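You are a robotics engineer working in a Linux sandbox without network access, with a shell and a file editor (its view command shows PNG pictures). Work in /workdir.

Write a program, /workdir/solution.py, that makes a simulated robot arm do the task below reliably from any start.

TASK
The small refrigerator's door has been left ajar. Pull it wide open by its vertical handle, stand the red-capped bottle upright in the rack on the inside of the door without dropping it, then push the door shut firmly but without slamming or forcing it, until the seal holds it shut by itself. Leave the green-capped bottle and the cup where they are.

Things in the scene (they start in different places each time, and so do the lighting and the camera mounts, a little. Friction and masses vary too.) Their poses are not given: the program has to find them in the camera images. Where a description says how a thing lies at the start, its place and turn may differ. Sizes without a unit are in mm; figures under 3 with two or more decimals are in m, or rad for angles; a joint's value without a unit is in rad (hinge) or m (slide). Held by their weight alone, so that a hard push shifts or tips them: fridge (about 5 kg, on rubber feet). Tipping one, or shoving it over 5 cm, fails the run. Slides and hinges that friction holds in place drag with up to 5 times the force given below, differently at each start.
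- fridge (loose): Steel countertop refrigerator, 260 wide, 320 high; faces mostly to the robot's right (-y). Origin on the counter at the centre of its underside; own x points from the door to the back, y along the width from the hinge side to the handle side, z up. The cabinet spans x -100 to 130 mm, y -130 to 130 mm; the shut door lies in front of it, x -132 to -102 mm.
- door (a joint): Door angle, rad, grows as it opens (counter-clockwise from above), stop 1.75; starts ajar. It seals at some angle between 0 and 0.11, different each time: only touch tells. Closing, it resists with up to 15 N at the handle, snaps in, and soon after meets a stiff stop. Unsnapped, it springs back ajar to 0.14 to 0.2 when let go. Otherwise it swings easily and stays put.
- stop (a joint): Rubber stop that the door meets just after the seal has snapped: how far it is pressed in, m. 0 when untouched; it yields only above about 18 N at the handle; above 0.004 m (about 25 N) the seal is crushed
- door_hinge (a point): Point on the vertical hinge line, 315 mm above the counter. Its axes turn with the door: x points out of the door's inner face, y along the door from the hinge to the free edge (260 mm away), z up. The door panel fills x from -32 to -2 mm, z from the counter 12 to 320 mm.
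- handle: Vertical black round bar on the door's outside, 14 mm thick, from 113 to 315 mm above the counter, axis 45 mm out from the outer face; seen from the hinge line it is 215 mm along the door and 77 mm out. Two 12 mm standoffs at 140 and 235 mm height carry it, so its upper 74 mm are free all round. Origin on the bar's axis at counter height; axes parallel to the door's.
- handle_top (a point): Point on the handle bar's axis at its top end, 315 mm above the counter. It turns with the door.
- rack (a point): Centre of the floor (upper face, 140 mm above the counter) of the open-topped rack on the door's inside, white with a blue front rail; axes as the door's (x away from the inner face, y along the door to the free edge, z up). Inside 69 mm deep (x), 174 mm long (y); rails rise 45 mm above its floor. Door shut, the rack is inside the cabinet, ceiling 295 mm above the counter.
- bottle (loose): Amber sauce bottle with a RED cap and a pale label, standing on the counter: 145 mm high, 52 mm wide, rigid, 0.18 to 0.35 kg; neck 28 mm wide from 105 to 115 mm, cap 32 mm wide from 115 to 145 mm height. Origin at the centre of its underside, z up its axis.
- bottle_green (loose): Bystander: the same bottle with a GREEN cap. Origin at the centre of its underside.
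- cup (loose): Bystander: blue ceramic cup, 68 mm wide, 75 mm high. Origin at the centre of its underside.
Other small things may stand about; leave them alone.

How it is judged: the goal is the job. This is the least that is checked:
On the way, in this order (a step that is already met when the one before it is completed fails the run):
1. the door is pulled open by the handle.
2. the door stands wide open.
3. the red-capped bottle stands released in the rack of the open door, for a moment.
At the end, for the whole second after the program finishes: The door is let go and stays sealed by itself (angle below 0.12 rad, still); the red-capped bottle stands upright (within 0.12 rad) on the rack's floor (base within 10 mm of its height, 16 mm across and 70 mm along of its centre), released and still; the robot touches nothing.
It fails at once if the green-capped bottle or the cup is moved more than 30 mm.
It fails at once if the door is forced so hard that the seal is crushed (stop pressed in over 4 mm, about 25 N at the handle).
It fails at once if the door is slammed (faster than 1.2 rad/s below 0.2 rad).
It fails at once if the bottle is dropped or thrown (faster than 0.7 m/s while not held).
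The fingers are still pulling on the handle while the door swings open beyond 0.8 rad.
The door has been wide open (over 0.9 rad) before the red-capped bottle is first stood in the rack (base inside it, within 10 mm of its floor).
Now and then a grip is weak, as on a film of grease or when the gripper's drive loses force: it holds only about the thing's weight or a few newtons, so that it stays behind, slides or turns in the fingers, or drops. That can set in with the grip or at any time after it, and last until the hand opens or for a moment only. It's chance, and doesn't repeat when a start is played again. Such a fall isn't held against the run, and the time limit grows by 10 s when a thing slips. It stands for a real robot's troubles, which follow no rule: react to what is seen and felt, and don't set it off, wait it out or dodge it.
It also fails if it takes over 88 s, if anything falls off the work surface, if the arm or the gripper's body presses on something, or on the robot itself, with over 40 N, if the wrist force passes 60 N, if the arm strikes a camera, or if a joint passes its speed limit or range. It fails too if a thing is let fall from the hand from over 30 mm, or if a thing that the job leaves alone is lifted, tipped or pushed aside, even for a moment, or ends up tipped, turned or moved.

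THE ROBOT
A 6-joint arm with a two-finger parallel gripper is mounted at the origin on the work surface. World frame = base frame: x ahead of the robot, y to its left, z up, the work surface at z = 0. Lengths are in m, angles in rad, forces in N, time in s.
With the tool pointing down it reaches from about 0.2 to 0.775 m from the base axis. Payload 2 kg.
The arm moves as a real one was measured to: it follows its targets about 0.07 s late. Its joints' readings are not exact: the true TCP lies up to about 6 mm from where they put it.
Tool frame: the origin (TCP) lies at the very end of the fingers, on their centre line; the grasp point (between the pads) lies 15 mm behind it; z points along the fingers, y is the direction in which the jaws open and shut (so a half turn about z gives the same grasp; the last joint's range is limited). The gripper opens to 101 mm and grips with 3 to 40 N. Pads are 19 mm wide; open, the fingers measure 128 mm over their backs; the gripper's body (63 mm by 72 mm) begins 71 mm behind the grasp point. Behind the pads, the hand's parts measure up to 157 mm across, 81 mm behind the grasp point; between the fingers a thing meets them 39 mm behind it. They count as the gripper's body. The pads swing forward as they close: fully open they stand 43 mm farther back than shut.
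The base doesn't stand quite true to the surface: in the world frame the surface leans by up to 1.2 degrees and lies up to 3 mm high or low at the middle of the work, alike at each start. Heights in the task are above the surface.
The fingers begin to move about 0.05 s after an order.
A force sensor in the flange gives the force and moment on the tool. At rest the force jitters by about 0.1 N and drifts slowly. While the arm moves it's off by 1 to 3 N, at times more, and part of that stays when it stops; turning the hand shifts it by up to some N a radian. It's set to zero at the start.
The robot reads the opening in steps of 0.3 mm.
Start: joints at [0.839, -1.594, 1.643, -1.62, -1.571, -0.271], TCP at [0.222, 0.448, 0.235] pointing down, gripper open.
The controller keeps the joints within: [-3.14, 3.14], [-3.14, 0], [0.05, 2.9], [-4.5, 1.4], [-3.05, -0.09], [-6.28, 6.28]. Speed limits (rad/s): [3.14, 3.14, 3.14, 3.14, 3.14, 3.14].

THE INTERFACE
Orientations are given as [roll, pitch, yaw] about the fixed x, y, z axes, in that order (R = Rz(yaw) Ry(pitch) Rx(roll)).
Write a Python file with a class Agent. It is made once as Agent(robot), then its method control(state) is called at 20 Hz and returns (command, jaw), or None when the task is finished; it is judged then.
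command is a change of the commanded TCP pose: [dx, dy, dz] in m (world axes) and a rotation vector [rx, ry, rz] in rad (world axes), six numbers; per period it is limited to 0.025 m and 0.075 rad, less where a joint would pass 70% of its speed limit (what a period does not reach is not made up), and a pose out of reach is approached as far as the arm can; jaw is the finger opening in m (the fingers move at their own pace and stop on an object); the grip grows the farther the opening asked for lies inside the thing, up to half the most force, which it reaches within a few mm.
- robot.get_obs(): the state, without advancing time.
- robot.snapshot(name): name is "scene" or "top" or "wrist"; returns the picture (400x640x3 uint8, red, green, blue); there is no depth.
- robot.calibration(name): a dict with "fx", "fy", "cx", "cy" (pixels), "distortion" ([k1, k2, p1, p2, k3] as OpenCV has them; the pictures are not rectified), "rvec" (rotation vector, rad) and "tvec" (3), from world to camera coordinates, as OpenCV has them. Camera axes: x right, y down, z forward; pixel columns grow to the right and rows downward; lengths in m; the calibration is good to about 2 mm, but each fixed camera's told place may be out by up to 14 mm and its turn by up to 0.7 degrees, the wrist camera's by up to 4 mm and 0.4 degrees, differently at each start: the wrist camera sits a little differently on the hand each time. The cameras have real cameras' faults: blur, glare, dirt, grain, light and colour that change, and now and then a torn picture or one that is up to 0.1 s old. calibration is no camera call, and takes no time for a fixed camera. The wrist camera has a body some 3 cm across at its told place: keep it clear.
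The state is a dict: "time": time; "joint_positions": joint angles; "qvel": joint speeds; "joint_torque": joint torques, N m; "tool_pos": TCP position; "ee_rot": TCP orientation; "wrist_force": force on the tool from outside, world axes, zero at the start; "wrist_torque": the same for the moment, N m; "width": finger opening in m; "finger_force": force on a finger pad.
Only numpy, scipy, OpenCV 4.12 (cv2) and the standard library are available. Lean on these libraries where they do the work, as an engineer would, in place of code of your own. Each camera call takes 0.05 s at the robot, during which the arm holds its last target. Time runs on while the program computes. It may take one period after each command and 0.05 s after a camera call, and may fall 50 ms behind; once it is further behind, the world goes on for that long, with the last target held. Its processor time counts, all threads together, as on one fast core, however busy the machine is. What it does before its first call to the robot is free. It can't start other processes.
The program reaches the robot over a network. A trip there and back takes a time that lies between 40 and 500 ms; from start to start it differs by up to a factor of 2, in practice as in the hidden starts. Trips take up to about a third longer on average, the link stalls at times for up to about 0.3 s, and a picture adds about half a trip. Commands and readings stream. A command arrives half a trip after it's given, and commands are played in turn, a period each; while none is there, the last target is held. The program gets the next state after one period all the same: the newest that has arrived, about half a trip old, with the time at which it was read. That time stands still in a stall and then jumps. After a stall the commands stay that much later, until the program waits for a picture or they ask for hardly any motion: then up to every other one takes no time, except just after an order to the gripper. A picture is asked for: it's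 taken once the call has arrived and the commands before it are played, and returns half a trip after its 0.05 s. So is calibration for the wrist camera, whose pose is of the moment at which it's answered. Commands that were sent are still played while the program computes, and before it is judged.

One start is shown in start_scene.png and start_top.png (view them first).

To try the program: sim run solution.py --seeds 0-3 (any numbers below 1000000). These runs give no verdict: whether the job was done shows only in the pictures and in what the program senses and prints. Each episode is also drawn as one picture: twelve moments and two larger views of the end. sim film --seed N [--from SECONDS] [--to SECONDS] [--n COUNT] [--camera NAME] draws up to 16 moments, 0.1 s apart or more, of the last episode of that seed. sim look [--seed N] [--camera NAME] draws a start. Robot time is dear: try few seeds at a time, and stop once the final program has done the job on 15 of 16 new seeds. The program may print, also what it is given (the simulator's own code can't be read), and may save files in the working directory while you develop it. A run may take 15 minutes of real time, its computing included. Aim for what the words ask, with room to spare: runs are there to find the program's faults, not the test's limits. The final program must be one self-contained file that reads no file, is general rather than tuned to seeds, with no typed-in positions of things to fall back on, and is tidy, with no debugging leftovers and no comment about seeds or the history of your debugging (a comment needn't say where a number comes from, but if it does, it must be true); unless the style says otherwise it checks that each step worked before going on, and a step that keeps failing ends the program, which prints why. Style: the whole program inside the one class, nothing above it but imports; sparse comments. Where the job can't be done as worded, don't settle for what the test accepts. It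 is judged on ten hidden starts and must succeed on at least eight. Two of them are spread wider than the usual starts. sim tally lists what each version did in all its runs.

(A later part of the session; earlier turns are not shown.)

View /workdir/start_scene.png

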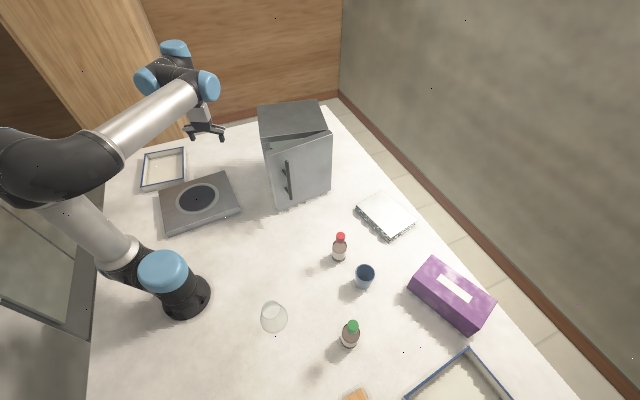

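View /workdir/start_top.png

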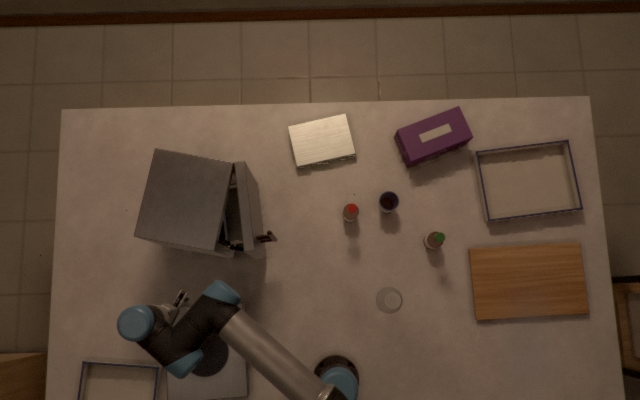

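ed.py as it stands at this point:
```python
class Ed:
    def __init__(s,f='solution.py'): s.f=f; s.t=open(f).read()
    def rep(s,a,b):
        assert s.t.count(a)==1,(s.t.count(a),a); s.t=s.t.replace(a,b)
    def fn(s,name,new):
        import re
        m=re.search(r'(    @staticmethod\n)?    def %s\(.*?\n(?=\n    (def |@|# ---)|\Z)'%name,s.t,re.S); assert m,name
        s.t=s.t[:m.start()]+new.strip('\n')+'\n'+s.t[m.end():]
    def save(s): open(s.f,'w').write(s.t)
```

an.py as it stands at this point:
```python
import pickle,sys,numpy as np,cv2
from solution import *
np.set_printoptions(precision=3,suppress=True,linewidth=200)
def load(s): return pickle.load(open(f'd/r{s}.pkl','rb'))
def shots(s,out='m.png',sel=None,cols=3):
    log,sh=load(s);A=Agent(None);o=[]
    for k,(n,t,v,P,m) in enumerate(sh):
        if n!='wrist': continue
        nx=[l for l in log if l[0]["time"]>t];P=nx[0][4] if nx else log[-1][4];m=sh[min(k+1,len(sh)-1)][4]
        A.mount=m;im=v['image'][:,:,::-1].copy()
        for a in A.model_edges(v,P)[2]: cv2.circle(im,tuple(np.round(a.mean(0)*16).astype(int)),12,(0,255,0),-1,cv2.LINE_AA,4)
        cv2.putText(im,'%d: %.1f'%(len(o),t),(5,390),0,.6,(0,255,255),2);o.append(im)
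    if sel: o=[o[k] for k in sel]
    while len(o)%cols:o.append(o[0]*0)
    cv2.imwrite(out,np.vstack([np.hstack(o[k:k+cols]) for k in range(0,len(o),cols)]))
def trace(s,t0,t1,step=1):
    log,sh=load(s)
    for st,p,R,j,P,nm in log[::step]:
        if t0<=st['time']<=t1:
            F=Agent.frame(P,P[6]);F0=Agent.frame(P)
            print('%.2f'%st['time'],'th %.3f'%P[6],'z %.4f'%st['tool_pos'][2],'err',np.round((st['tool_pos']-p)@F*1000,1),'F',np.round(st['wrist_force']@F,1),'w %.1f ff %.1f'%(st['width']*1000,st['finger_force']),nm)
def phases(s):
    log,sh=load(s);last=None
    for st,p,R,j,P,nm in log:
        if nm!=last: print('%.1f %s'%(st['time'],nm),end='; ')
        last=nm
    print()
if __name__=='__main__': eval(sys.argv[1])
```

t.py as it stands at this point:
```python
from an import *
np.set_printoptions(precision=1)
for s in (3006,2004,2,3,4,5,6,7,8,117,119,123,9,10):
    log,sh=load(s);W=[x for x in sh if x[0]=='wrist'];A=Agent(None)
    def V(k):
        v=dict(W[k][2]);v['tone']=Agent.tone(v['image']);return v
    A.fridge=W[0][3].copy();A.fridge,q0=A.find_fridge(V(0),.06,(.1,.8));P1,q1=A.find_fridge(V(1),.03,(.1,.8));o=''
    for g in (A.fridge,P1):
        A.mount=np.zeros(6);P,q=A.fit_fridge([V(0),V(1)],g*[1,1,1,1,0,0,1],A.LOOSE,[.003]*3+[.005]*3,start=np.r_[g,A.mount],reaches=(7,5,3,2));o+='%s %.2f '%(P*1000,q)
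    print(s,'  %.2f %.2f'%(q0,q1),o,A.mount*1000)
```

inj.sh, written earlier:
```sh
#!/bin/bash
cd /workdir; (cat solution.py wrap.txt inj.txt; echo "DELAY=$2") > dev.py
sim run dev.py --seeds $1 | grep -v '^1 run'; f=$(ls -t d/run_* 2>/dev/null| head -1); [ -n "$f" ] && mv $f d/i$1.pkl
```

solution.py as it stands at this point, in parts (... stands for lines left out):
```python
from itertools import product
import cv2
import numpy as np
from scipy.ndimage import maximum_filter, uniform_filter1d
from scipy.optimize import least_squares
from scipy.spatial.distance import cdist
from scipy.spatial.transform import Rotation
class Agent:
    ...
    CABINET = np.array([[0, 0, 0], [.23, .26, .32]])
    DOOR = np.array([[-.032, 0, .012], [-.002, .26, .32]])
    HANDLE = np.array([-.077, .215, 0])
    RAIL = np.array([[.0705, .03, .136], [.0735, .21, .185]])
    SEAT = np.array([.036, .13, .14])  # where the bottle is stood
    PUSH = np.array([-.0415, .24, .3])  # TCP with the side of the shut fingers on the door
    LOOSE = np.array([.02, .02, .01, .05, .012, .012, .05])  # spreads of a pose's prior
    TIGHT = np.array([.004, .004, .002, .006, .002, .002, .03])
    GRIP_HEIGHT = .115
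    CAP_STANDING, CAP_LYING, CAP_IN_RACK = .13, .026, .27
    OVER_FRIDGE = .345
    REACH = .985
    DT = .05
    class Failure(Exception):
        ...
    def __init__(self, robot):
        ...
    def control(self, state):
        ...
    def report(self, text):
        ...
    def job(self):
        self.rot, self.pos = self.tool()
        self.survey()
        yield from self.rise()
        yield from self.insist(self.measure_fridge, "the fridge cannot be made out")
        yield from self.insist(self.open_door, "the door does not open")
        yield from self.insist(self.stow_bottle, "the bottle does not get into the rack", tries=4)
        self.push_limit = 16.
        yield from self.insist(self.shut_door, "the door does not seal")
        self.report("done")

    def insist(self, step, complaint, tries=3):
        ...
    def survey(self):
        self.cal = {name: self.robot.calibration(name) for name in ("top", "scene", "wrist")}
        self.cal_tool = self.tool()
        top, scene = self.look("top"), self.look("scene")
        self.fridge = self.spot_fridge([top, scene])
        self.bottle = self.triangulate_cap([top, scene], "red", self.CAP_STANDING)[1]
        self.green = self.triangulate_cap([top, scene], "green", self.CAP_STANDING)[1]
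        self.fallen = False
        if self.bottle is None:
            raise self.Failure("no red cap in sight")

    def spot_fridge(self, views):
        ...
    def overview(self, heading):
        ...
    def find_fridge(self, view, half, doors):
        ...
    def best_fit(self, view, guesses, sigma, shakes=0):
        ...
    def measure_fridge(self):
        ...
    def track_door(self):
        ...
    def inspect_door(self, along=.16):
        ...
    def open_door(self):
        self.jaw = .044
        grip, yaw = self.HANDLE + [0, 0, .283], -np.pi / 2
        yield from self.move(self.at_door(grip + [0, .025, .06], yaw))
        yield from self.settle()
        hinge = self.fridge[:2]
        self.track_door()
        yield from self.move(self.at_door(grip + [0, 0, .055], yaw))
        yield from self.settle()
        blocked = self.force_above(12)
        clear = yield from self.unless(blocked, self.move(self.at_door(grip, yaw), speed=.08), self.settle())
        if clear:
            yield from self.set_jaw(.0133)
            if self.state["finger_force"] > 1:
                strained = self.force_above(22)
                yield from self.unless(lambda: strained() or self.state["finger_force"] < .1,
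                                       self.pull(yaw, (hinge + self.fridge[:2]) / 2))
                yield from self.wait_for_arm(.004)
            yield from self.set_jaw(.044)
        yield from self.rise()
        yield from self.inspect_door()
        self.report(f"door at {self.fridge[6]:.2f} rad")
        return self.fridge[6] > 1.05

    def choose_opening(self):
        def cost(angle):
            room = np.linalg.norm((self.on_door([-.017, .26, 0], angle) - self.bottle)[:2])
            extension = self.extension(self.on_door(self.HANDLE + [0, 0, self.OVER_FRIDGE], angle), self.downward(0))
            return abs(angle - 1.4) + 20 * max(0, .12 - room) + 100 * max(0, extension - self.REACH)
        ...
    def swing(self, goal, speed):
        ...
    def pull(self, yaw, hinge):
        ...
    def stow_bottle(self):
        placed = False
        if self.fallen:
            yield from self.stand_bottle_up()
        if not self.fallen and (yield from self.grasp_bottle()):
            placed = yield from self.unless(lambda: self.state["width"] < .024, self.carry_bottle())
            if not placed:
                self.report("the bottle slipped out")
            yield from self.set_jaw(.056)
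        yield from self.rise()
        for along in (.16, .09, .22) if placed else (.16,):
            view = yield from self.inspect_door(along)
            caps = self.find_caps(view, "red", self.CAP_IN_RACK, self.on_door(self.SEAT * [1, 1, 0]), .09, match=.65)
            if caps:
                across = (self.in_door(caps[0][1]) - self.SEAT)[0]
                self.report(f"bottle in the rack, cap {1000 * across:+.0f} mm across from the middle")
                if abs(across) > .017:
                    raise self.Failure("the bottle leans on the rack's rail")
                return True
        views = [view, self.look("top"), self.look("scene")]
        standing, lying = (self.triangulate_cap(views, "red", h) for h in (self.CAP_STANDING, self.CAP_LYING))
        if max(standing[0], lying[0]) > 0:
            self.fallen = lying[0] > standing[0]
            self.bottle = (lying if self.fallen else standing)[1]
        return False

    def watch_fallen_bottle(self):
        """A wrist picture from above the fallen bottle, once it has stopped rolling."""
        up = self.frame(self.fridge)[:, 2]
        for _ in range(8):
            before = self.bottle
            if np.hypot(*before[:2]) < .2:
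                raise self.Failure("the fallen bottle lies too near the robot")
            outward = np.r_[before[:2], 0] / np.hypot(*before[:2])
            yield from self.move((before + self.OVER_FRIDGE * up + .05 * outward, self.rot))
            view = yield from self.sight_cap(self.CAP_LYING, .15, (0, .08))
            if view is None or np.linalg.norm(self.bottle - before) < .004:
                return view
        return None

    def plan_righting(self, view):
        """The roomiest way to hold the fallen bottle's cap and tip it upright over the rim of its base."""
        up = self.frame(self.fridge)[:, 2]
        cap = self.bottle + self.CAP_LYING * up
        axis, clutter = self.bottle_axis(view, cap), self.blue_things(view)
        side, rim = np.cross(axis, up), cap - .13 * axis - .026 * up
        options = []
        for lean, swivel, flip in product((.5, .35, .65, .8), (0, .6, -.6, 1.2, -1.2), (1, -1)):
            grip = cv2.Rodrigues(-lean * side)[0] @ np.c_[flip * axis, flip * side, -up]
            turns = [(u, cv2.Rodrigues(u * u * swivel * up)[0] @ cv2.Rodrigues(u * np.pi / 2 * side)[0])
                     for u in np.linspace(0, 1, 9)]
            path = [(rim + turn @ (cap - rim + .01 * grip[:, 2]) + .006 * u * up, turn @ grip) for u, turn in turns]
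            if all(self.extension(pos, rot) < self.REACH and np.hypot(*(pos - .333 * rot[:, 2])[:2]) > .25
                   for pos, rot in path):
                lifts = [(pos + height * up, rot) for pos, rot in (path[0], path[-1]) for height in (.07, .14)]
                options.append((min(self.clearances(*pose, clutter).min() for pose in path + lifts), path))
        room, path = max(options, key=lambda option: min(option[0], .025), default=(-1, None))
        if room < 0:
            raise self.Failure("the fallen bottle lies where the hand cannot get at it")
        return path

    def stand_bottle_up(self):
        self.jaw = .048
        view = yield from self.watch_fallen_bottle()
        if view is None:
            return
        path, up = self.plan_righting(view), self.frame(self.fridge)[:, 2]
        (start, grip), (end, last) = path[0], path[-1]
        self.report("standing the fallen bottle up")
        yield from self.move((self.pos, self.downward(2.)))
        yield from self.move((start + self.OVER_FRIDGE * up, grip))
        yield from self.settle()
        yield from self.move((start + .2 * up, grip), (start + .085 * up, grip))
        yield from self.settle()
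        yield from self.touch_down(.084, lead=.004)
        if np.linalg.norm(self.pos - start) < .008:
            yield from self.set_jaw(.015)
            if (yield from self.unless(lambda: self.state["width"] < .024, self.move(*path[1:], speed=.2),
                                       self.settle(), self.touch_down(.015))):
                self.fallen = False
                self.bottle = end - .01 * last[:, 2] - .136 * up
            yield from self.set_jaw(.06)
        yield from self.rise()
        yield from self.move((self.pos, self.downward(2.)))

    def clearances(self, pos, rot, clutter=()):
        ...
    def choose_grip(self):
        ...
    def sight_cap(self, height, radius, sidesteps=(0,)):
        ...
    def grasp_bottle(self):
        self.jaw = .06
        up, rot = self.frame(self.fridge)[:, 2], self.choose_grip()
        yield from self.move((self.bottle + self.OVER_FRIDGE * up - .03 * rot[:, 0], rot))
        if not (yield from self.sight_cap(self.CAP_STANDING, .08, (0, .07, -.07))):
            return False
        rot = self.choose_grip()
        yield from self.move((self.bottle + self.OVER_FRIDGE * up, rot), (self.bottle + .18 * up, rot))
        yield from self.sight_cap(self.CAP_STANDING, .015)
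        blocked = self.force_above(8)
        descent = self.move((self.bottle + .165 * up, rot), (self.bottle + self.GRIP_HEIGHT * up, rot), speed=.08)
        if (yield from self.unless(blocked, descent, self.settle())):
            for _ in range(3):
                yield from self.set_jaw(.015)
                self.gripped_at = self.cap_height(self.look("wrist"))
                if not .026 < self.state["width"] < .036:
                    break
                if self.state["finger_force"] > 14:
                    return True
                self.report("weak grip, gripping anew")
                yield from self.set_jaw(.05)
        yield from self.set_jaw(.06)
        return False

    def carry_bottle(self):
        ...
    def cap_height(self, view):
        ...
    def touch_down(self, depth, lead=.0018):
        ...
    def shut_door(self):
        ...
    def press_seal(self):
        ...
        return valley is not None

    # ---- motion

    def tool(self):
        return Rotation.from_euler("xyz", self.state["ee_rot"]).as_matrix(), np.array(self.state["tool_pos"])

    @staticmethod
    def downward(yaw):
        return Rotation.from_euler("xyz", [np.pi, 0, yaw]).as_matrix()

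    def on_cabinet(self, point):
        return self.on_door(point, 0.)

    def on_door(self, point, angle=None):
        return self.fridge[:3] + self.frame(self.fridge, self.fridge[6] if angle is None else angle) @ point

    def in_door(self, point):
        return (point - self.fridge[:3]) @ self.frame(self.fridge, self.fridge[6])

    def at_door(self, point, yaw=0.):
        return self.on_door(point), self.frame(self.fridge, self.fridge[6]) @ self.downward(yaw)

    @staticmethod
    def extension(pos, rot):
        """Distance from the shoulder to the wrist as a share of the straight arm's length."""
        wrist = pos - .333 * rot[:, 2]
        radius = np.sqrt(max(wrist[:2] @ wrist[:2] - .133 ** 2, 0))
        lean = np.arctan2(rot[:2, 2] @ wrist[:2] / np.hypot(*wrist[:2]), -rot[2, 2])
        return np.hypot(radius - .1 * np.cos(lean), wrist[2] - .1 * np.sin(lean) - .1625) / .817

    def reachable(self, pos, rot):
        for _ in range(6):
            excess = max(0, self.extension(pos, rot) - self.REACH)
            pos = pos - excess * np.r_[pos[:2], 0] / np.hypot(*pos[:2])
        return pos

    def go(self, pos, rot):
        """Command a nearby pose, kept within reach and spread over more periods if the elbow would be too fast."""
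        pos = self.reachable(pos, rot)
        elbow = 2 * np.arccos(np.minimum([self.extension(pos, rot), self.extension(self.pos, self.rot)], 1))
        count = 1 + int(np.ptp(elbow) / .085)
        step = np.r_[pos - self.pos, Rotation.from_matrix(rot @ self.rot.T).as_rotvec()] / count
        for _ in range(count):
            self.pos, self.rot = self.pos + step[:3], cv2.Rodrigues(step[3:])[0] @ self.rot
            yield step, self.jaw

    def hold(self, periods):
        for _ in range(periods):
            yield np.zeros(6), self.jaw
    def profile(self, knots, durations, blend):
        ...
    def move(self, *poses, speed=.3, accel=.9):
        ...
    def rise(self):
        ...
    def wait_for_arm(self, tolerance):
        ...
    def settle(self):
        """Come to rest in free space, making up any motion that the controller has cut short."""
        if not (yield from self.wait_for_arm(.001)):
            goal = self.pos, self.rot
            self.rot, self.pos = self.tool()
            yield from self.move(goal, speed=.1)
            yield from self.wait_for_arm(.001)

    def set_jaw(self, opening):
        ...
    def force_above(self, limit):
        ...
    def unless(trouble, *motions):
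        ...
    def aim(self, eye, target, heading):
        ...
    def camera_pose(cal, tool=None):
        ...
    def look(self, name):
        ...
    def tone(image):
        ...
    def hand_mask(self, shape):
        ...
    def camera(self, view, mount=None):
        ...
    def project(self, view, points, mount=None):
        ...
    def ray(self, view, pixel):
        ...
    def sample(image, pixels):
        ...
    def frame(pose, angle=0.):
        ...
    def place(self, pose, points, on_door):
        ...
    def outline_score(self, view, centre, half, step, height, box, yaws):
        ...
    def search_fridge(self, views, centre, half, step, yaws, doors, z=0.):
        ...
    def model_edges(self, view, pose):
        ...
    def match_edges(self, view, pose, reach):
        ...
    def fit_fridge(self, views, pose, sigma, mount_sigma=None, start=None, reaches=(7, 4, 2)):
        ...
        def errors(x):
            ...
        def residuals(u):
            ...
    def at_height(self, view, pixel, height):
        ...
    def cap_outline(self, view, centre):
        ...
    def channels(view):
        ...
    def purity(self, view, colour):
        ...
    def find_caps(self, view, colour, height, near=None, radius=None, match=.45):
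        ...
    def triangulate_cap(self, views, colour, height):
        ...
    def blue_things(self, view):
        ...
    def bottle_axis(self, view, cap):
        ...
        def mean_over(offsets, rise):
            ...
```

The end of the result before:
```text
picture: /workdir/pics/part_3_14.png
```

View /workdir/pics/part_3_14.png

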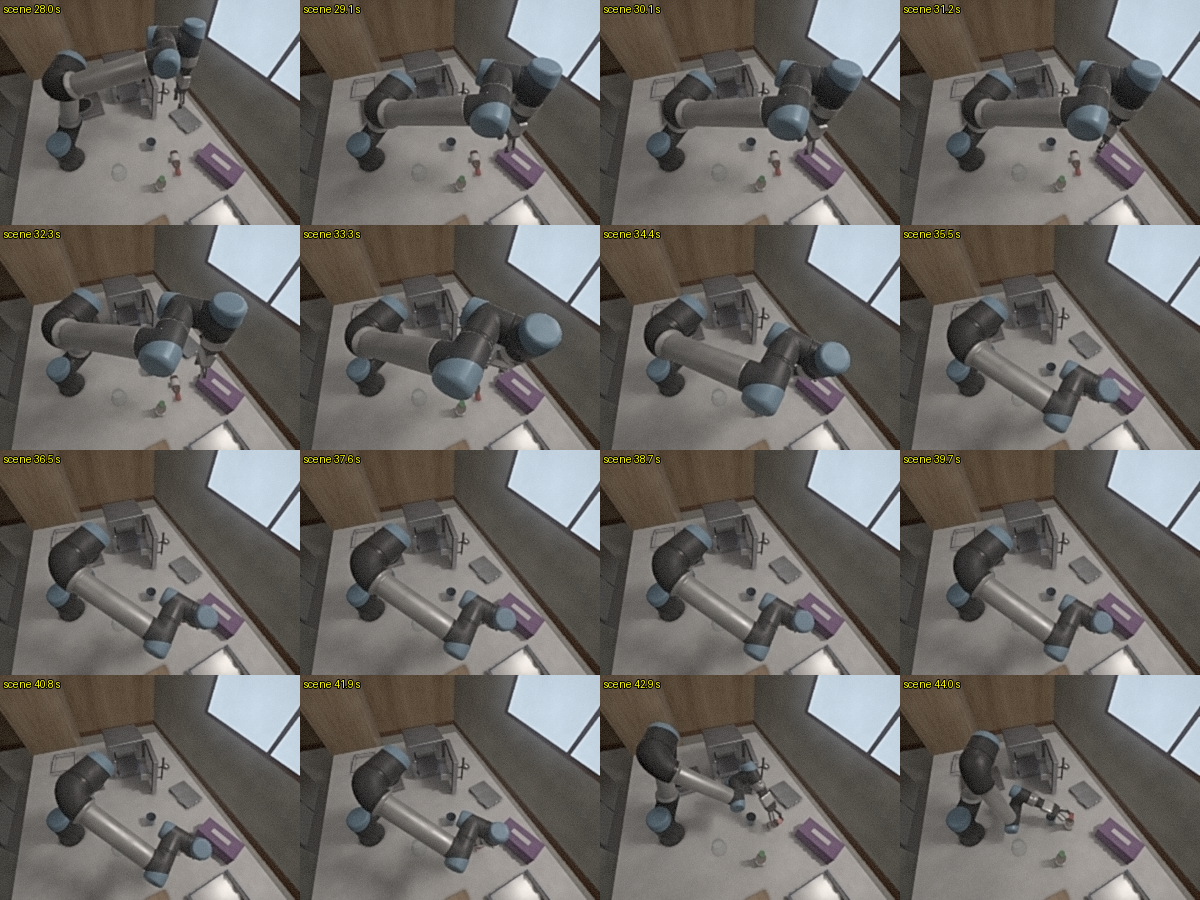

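```bash
cd /workdir; python3 - <<'E'
from ed import *
e=Ed()
e.fn('extension','''
    @staticmethod
    def arm(pos, rot):
        """Joint angles for a tool pose (the last up to whole turns), and how far the arm is stretched (1: straight)."""
        upper, fore, offset = .425, .3922, .1333
        wrist = pos - .333 * rot[:, 2]
        pan = np.arctan2(wrist[1], wrist[0]) - np.arcsin(min(1, offset / np.hypot(*wrist[:2])))
        outward, lateral = np.array([np.cos(pan), np.sin(pan), 0]), np.array([-np.sin(pan), np.cos(pan), 0])
        link = np.cross(rot[:, 2], lateral)
        link /= np.linalg.norm(link)
        r, h = (wrist - .0997 * link) @ outward, wrist[2] - .0997 * link[2] - .1625
        elbow = np.arccos(np.clip((r * r + h * h - upper ** 2 - fore ** 2) / (2 * upper * fore), -1, 1))
        lift = -np.arctan2(h, r) - np.arctan2(fore * np.sin(elbow), upper + fore * np.cos(elbow))
        pitch = -np.pi / 2 - np.arctan2(link[2], link @ outward) - lift - elbow
        roll = -np.arctan2(link @ rot[:, 1], link @ rot[:, 0])
        return np.array([pan, lift, elbow, pitch, -np.arccos(rot[:, 2] @ lateral), roll]), np.hypot(r, h) / (upper + fore)

    def comfortable(self, pos, rot):
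        joints, stretch = self.arm(pos, rot)
        within = np.all((joints[1:5] > [-2.3, 0, -4.2, -2.75]) & (joints[1:5] < [-.15, 2.6, 1.1, -.4]))
        return within and stretch < self.REACH and np.hypot(*(pos - .333 * rot[:, 2])[:2]) > .24
''')
e.rep("self.extension(pos, rot) - self.REACH","self.arm(pos, rot)[1] - self.REACH")
e.rep("""            extension = self.extension(self.on_door(self.HANDLE + [0, 0, self.OVER_FRIDGE], angle), self.downward(0))
            return abs(angle - 1.4) + 20 * max(0, .12 - room) + 100 * max(0, extension - self.REACH)""","""            stretch = self.arm(self.on_door(self.HANDLE + [0, 0, self.OVER_FRIDGE], angle), self.downward(0))[1]
            return abs(angle - 1.4) + 20 * max(0, .12 - room) + 100 * max(0, stretch - self.REACH)""")
e.rep("""        elbow = 2 * np.arccos(np.minimum([self.extension(pos, rot), self.extension(self.pos, self.rot)], 1))
        count = 1 + int(np.ptp(elbow) / .085)
""","""        turns = np.diff(np.unwrap([self.arm(self.pos, self.rot)[0], self.arm(pos, rot)[0]], axis=0), axis=0)
        count = 1 + int(np.abs(turns).max() / .09)
""")
e.rep("if the elbow would be too fast","if a joint would be too fast")
e.rep("""            if all(self.extension(pos, rot) < self.REACH and np.hypot(*(pos - .333 * rot[:, 2])[:2]) > .25
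                   for pos, rot in path):
                lifts = [(pos + height * up, rot) for pos, rot in (path[0], path[-1]) for height in (.07, .14)]
""","""            lifts = [(pos + height * up, rot) for pos, rot in (path[0], path[-1]) for height in (.07, .14)]
            if all(self.comfortable(*pose) for pose in path + lifts):
""")
e.rep("""        yield from self.rise()
        yield from self.move((self.pos, self.downward(2.)))
""","""        yield from self.rise()
        yield from self.settle()
        yield from self.move((self.pos, self.downward(2.)))
        yield from self.settle()
""")
e.rep("""            yield from self.move(goal, speed=.1)
            yield from self.wait_for_arm(.001)
""","""            yield from self.move(goal, speed=.1)
            if not (yield from self.wait_for_arm(.003)):
                raise self.Failure("the arm does not reach its target")
""")
e.save()
E
cat > t.py <<'E'
from an import *
for s in ('r3006','i11'):
    log,sh=pickle.load(open(f'd/{s}.pkl','rb'))
    E=[(Agent.arm(l[0]['tool_pos'],Rotation.from_euler('xyz',l[0]['ee_rot']).as_matrix())[0]-l[0]['joint_positions']+np.pi)%(2*np.pi)-np.pi for l in log]
    print(np.abs(E).max(0),np.min([l[0]['joint_positions'] for l in log],0),np.max([l[0]['joint_positions'] for l in log],0))
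E
python3 t.py
```

```text
[0.002 0.001 0.001 0.001 0.    0.002] [-0.354 -1.679  0.755 -1.871 -1.729 -3.22 ] [ 0.839 -1.121  1.643 -1.175 -1.429  0.8  ]
[0.003 0.002 0.002 0.001 0.001 0.003] [-1.127 -2.046  0.419 -2.689 -2.476 -3.765] [ 0.85  -0.765  2.542 -0.364 -1.417  1.021]
```

```bash
cd /workdir; ./inj.sh 14 1.3; ./inj.sh 15 1.1; ./inj.sh 16 0.95
```

```text
seed 14: ran (59.56 s, 1.9 s of it while the program computed)
  peaks (forces smoothed over 0.04 s; joint_speed as a share of its limit): {'wrist_N': 10.16, 'joint_speed': 0.54}
  printed:
      5.2 s  hinge at [0.612 0.371], door at 0.28 rad, support 0.88
     16.6 s  door at 1.41 rad
     23.5 s  the bottle slipped out
     30.0 s  standing the fallen bottle up
     58.1 s  gave up: the arm does not reach its target
seed 14 drawn, picture: /workdir/pics/film_49_14.png
seed 15: ran (29.35 s, 1.79 s of it while the program computed)
  peaks (forces smoothed over 0.04 s; joint_speed as a share of its limit): {'wrist_N': 7.93, 'joint_speed': 0.48}
  printed:
      5.5 s  hinge at [0.626 0.218], door at 0.26 rad, support 0.89
     15.9 s  door at 1.24 rad
     21.5 s  the bottle slipped out
     27.9 s  gave up: the fallen bottle lies where the hand cannot get at it
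seed 15 drawn, picture: /workdir/pics/film_50_15.png
seed 16: ran (74.92 s, 1.82 s of it while the program computed)
  peaks (forces smoothed over 0.04 s; joint_speed as a share of its limit): {'wrist_N': 15.1, 'joint_speed': 0.56}
  printed:
      5.3 s  hinge at [0.64  0.324], door at 0.26 rad, support 0.93
     16.3 s  door at 1.40 rad
     22.5 s  the bottle slipped out
     28.8 s  standing the fallen bottle up
     58.8 s  bottle in the rack, cap +1 mm across from the middle
     73.4 s  snap felt, door at 0.014 rad, support 1.00
     73.4 s  done
seed 16 drawn, picture: /workdir/pics/film_51_16.png
```

```bash
cd /workdir; cat > t.py <<'E'
from an import *
log,sh=pickle.load(open('d/i14.pkl','rb'))
for st,p,R,j,P,nm in log[::8]:
    if 42<st['time']<58: print('%.1f'%st['time'],st['joint_positions'],Agent.arm(p,R)[0],st['tool_pos']-p,nm[20:])
E
python3 t.py; cp d/i15.pkl d/r15.pkl; python3 an.py "shots(15,sel=[7,8,9])"
```

View /workdir/m.png

```text
42.1 [-0.724 -1.113  1.531 -1.943 -1.502 -5.253] [-0.567 -1.177  1.59  -2.071 -1.739  1.075] [-0.014 -0.016 -0.031] tand_bottle_up/unless
42.5 [-0.466 -1.21   1.661 -2.199 -1.889 -5.235] [-0.343 -1.251  1.813 -2.471 -2.065  0.931] [-0.01  -0.025 -0.018] tand_bottle_up/unless
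42.9 [-0.287 -1.268  1.942 -2.724 -2.135 -5.485] [-0.257 -1.271  2.048 -2.963 -2.161  0.667] [ 0.001 -0.012 -0.005] tand_bottle_up/unless
43.3 [-0.249 -1.264  2.126 -3.152 -2.154 -5.721] [-0.251 -1.245  2.224 -3.409 -2.117  0.422] [ 0.004 -0.01  -0.003] tand_bottle_up/unless
43.7 [-0.27  -1.222  2.295 -3.601 -2.06  -5.961] [-0.32  -1.177  2.39  -3.868 -1.939  0.192] [ 0.007 -0.007 -0.001] tand_bottle_up/unless
44.1 [-0.373 -1.131  2.45  -4.05  -1.83  -6.17 ] [-0.418 -1.09   2.489 -4.181 -1.74   0.058] [ 0.004 -0.003 -0.001] tand_bottle_up/unless
44.5 [-0.42  -1.088  2.491 -4.185 -1.738 -6.226] [-0.418 -1.086  2.489 -4.185 -1.74   0.058] [-0.  0.  0.] tand_bottle_up/unless
44.9 [-0.42  -1.079  2.491 -4.196 -1.738 -6.226] [-0.418 -1.084  2.489 -4.188 -1.74   0.058] [ 0. -0. -0.] tand_bottle_up/unless
45.3 [-0.42  -1.081  2.491 -4.192 -1.738 -6.226] [-0.418 -1.084  2.489 -4.188 -1.74   0.058] [-0.  0. -0.] tand_bottle_up/set_jaw/hold
45.7 [-0.42  -1.082  2.491 -4.191 -1.738 -6.226] [-0.417 -1.165  2.489 -4.106 -1.74   0.058] [-0.    -0.    -0.021] tand_bottle_up/rise/move/go
46.1 [-0.419 -1.326  2.475 -3.931 -1.739 -6.225] [-0.416 -1.54   2.415 -3.658 -1.742  0.059] [-0.    -0.    -0.069] tand_bottle_up/rise/move/go
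46.5 [-0.417 -1.656  2.354 -3.482 -1.74  -6.225] [-0.415 -1.715  2.305 -3.373 -1.743  0.059] [-0.   -0.   -0.03] tand_bottle_up/rise/move/go
46.9 [-0.417 -1.716  2.306 -3.373 -1.741 -6.225] [-0.432 -1.726  2.307 -3.361 -1.712  0.032] [-0.  0.  0.] tand_bottle_up/move/go
47.3 [-0.394 -1.735  2.283 -3.295 -1.695 -6.282] [-0.678 -1.845  2.295 -3.115 -1.27  -0.412] [ 0.012  0.027 -0.   ] tand_bottle_up/move/go
47.7 [-0.119 -1.717  2.115 -2.977 -1.806 -6.282] [-0.837 -1.862  2.116 -2.601 -0.981 -1.044] [ 0.043  0.156 -0.001] tand_bottle_up/move/go
48.1 [ 0.147 -1.662  1.902 -2.594 -1.926 -6.282] [-0.829 -1.745  1.81  -2.068 -0.997 -1.636] [ 0.038  0.285 -0.001] tand_bottle_up/move/go
48.5 [ 0.395 -1.557  1.647 -2.177 -2.029 -6.282] [-0.728 -1.561  1.465 -1.677 -1.182 -2.065] [ 0.001  0.405 -0.001] tand_bottle_up/move/go
48.9 [ 0.621 -1.41   1.368 -1.757 -2.108 -6.282] [-0.587 -1.371  1.144 -1.402 -1.432 -2.375] [-0.06   0.507 -0.001] tand_bottle_up/move/go
49.3 [ 0.813 -1.254  1.111 -1.393 -2.163 -6.282] [-0.509 -1.285  1.01  -1.297 -1.571 -2.509] [-0.129  0.583 -0.001] tand_bottle_up/move/go
49.7 [ 0.851 -1.221  1.058 -1.321 -2.173 -6.283] [-0.509 -1.285  1.01  -1.297 -1.571 -2.509] [-0.144  0.596 -0.   ] tand_bottle_up/settle/wait_for_arm/hold
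50.1 [ 0.851 -1.221  1.058 -1.321 -2.173 -6.283] [-0.509 -1.285  1.01  -1.297 -1.571 -2.509] [-0.144  0.596 -0.   ] tand_bottle_up/settle/wait_for_arm/hold
50.5 [ 0.851 -1.221  1.058 -1.321 -2.173 -6.283] [-0.509 -1.285  1.01  -1.297 -1.571 -2.509] [-0.144  0.596 -0.   ] tand_bottle_up/settle/wait_for_arm/hold
50.9 [ 0.853 -1.235  1.076 -1.319 -2.172 -6.283] [ 0.791 -1.31   1.18  -1.419 -2.147 -0.149] [-0.014  0.03  -0.   ] tand_bottle_up/settle/move/go
51.3 [ 0.861 -1.285  1.137 -1.313 -2.169 -6.283] [ 0.713 -1.401  1.293 -1.513 -2.109 -0.324] [-0.043  0.054  0.   ] tand_bottle_up/settle/move/go
51.7 [ 0.87  -1.331  1.192 -1.305 -2.167 -6.283] [ 0.625 -1.48   1.383 -1.588 -2.062 -0.502] [-0.072  0.08   0.001] tand_bottle_up/settle/move/go
52.1 [ 0.883 -1.384  1.253 -1.295 -2.165 -6.283] [ 0.527 -1.546  1.452 -1.645 -2.007 -0.683] [-0.103  0.103  0.001] tand_bottle_up/settle/move/go
52.5 [ 0.897 -1.433  1.307 -1.285 -2.165 -6.283] [ 0.421 -1.6    1.502 -1.683 -1.945 -0.867] [-0.134  0.128  0.001] tand_bottle_up/settle/move/go
52.9 [ 0.914 -1.486  1.363 -1.273 -2.165 -6.283] [ 0.309 -1.639  1.534 -1.703 -1.879 -1.05 ] [-0.166  0.152  0.002] tand_bottle_up/settle/move/go
53.3 [ 0.933 -1.539  1.418 -1.259 -2.165 -6.283] [ 0.194 -1.664  1.547 -1.706 -1.813 -1.232] [-0.198  0.175  0.002] tand_bottle_up/settle/move/go
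53.7 [ 0.955 -1.594  1.471 -1.243 -2.166 -6.283] [ 0.079 -1.673  1.543 -1.693 -1.75  -1.412] [-0.23   0.198  0.002] tand_bottle_up/settle/move/go
54.1 [ 0.981 -1.652  1.523 -1.224 -2.166 -6.283] [-0.031 -1.665  1.523 -1.667 -1.694 -1.586] [-0.263  0.22   0.003] tand_bottle_up/settle/move/go
54.5 [ 1.009 -1.712  1.574 -1.203 -2.166 -6.283] [-0.133 -1.641  1.487 -1.63  -1.647 -1.754] [-0.297  0.242  0.003] tand_bottle_up/settle/move/go
54.9 [ 1.041 -1.774  1.622 -1.178 -2.165 -6.283] [-0.225 -1.602  1.435 -1.584 -1.611 -1.913] [-0.331  0.263  0.003] tand_bottle_up/settle/move/go
55.3 [ 1.07  -1.828  1.66  -1.155 -2.163 -6.283] [-0.307 -1.551  1.368 -1.531 -1.585 -2.063] [-0.361  0.285  0.003] tand_bottle_up/settle/move/go
55.7 [ 1.109 -1.897  1.704 -1.122 -2.16  -6.283] [-0.377 -1.487  1.286 -1.472 -1.57  -2.203] [-0.395  0.303  0.004] tand_bottle_up/settle/move/go
56.1 [ 1.154 -1.97   1.745 -1.083 -2.155 -6.283] [-0.437 -1.412  1.187 -1.406 -1.565 -2.334] [-0.429  0.319  0.004] tand_bottle_up/settle/move/go
56.5 [ 1.202 -2.045  1.78  -1.039 -2.148 -6.283] [-0.489 -1.327  1.07  -1.333 -1.567 -2.457] [-0.463  0.333  0.004] tand_bottle_up/settle/move/go
56.9 [ 1.257 -2.125  1.81  -0.987 -2.139 -6.283] [-0.509 -1.285  1.01  -1.297 -1.571 -2.509] [-0.491  0.323  0.005] tand_bottle_up/settle/wait_for_arm/hold
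57.3 [ 1.272 -2.146  1.817 -0.973 -2.136 -6.283] [-0.509 -1.285  1.01  -1.297 -1.571 -2.509] [-0.496  0.316  0.005] tand_bottle_up/settle/wait_for_arm/hold
57.7 [ 1.272 -2.146  1.817 -0.973 -2.136 -6.283] [-0.509 -1.285  1.01  -1.297 -1.571 -2.509] [-0.496  0.316  0.005] tand_bottle_up/settle/wait_for_arm/hold
```

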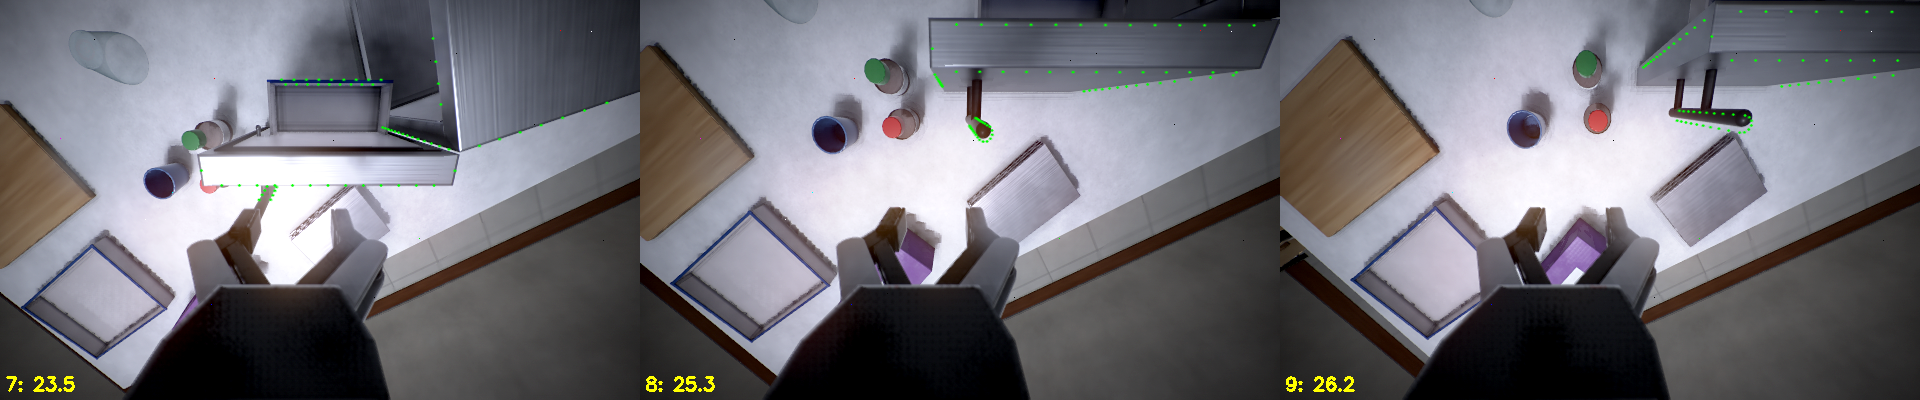

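```bash
cd /workdir; python3 - <<'E'
from ed import *
e=Ed()
e.rep("        self.fallen = False\n        if self.bottle is None","        self.lost = False\n        if self.bottle is None")
e.rep("""        if self.fallen:
            yield from self.stand_bottle_up()
        if not self.fallen and""","""        if self.lost:
            yield from self.recover_bottle()
        if not self.lost and""")
e.rep("""        standing, lying = (self.triangulate_cap(views, "red", h) for h in (self.CAP_STANDING, self.CAP_LYING))
        if max(standing[0], lying[0]) > 0:
            self.fallen = lying[0] > standing[0]
            self.bottle = (lying if self.fallen else standing)[1]
        return False
""","""        guesses = [self.triangulate_cap(views, "red", height) for height in (self.CAP_STANDING, self.CAP_LYING)]
        self.bottle, self.lost = max([(0, self.bottle)] + guesses, key=lambda guess: guess[0])[1], True
        return False
""")
e.fn('watch_fallen_bottle','''
    def recover_bottle(self):
        """Two wrist pictures agree on the cap's place only at its true height, and only once it has stopped rolling."""
        up = self.frame(self.fridge)[:, 2]
        for _ in range(4):
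            if np.hypot(*self.bottle[:2]) < .2:
                raise self.Failure("the bottle has come to lie too near the robot")
            above = self.bottle + self.OVER_FRIDGE * up + .03 * np.r_[self.bottle[:2], 0] / np.hypot(*self.bottle[:2])
            views = []
            for side in (.05, -.05):
                yield from self.move((above + side * self.rot[:, 1], self.rot))
                yield from self.settle()
                views.append(self.look("wrist"))
            for height in (self.CAP_STANDING, self.CAP_LYING):
                feet = [self.red_bottle_in(view, height, .15, match=.45) for view in views]
                seen = [foot for foot in feet if foot is not None]
                if len(seen) == 2 and np.linalg.norm(seen[0] - seen[1]) < .01:
                    self.bottle = np.mean(seen, axis=0)
                    self.lost = height == self.CAP_LYING and not (yield from self.stand_bottle_up(views[1]))
                    return
            if not seen:
                return
            self.bottle = seen[-1]
''')
e.rep("""            if all(self.comfortable(*pose) for pose in path + lifts):
""","""            rolls = np.unwrap([self.state["joint_positions"][5]] + [self.arm(*pose)[0][5] for pose in path])
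            if (abs(rolls[1] - rolls[0]) < 2.2 and np.abs(rolls).max() < 5.8
                    and all(self.comfortable(*pose) for pose in path + lifts)):
""")
e.fn('stand_bottle_up','''
    def stand_bottle_up(self, view):
        path, up = self.plan_righting(view), self.frame(self.fridge)[:, 2]
        (start, grip), (end, last) = path[0], path[-1]
        self.report("standing the fallen bottle up")
        self.jaw, righted = .048, False
        yield from self.move((start + self.OVER_FRIDGE * up, grip))
        yield from self.settle()
        yield from self.move((start + .2 * up, grip), (start + .085 * up, grip))
        yield from self.settle()
        yield from self.touch_down(.084, lead=.004)
        if np.linalg.norm(self.pos - start) < .008:
            yield from self.set_jaw(.015)
            righted = yield from self.unless(lambda: self.state["width"] < .024, self.move(*path[1:], speed=.2),
                                             self.settle(), self.touch_down(.015))
            self.bottle = end - .01 * last[:, 2] - .136 * up
            yield from self.set_jaw(.06)
        yield from self.rise()
        yield from self.settle()
        # Upright again, the hand's yaw is the first joint's angle less the last's; unwind it in two halves.
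        yaw = self.state["joint_positions"][0] - self.state["joint_positions"][5]
        for yaw in np.linspace(yaw, self.fridge[3] + self.fridge[6], 3)[1:]:
            yield from self.move((self.pos, self.downward(yaw)))
        yield from self.settle()
        return righted
''')
e.fn('sight_cap','''
    def red_bottle_in(self, view, height, radius, match=.55):
        for score, foot in self.find_caps(view, "red", height, self.bottle, radius, match):
            if score > .02 and (self.green is None or np.linalg.norm(foot - self.green) > .04):
                return foot
        return None

    def sight_bottle(self, radius, sidesteps=(0,)):
        """Update the bottle's place from the wrist camera; a sidestep moves the cap out of glare or dirt."""
        start = self.pos
        for sidestep in sidesteps:
            if sidestep:
                yield from self.move((start + sidestep * self.rot[:, 1], self.rot))
            yield from self.settle()
            foot = self.red_bottle_in(self.look("wrist"), self.CAP_STANDING, radius)
            if foot is not None:
                self.bottle = foot
                return True
        return False
''')
e.rep("self.sight_cap(self.CAP_STANDING, .08,","self.sight_bottle(.08,");e.rep("self.sight_cap(self.CAP_STANDING, .015)","self.sight_bottle(.015)")
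e.save()
E
sed -i "s/'fallen'/'lost'/" wrap.txt; grep -n "fallen\b" solution.py | grep self; ./inj.sh 14 1.3; ./inj.sh 15 1.1; ./inj.sh 17 1.2
```

```text
268:            raise self.Failure("the fallen bottle lies where the hand cannot get at it")
274:        self.report("standing the fallen bottle up")
seed 14: ran (76.17 s, 2.15 s of it while the program computed)
  peaks (forces smoothed over 0.04 s; joint_speed as a share of its limit): {'wrist_N': 10.86, 'joint_speed': 0.5}
  printed:
      5.5 s  hinge at [0.612 0.371], door at 0.28 rad, support 0.88
     16.8 s  door at 1.40 rad
     23.7 s  the bottle slipped out
     30.2 s  standing the fallen bottle up
     62.2 s  bottle in the rack, cap +1 mm across from the middle
     74.7 s  snap felt, door at 0.100 rad, support 0.99
     74.7 s  done
seed 14 drawn, picture: /workdir/pics/film_52_14.png
seed 15: ran (54.62 s, 2.24 s of it while the program computed)
  peaks (forces smoothed over 0.04 s; joint_speed as a share of its limit): {'wrist_N': 12.0, 'joint_speed': 0.49}
  printed:
      5.5 s  hinge at [0.626 0.218], door at 0.26 rad, support 0.87
     15.9 s  door at 1.24 rad
     21.6 s  the bottle slipped out
     40.0 s  bottle in the rack, cap +0 mm across from the middle
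     53.1 s  snap felt, door at 0.054 rad, support 0.98
     53.1 s  done
seed 15 drawn, picture: /workdir/pics/film_53_15.png
seed 17: ran (55.32 s, 1.38 s of it while the program computed)
  peaks (forces smoothed over 0.04 s; joint_speed as a share of its limit): {'wrist_N': 12.54, 'joint_speed': 0.5}
  printed:
      5.3 s  hinge at [0.607 0.226], door at 0.25 rad, support 0.96
     16.1 s  door at 1.40 rad
     20.7 s  weak grip, gripping anew
     22.2 s  the bottle slipped out
     40.2 s  bottle in the rack, cap -1 mm across from the middle
     53.9 s  snap felt, door at 0.068 rad, support 0.96
     53.9 s  done
seed 17 drawn, picture: /workdir/pics/film_54_17.png
```

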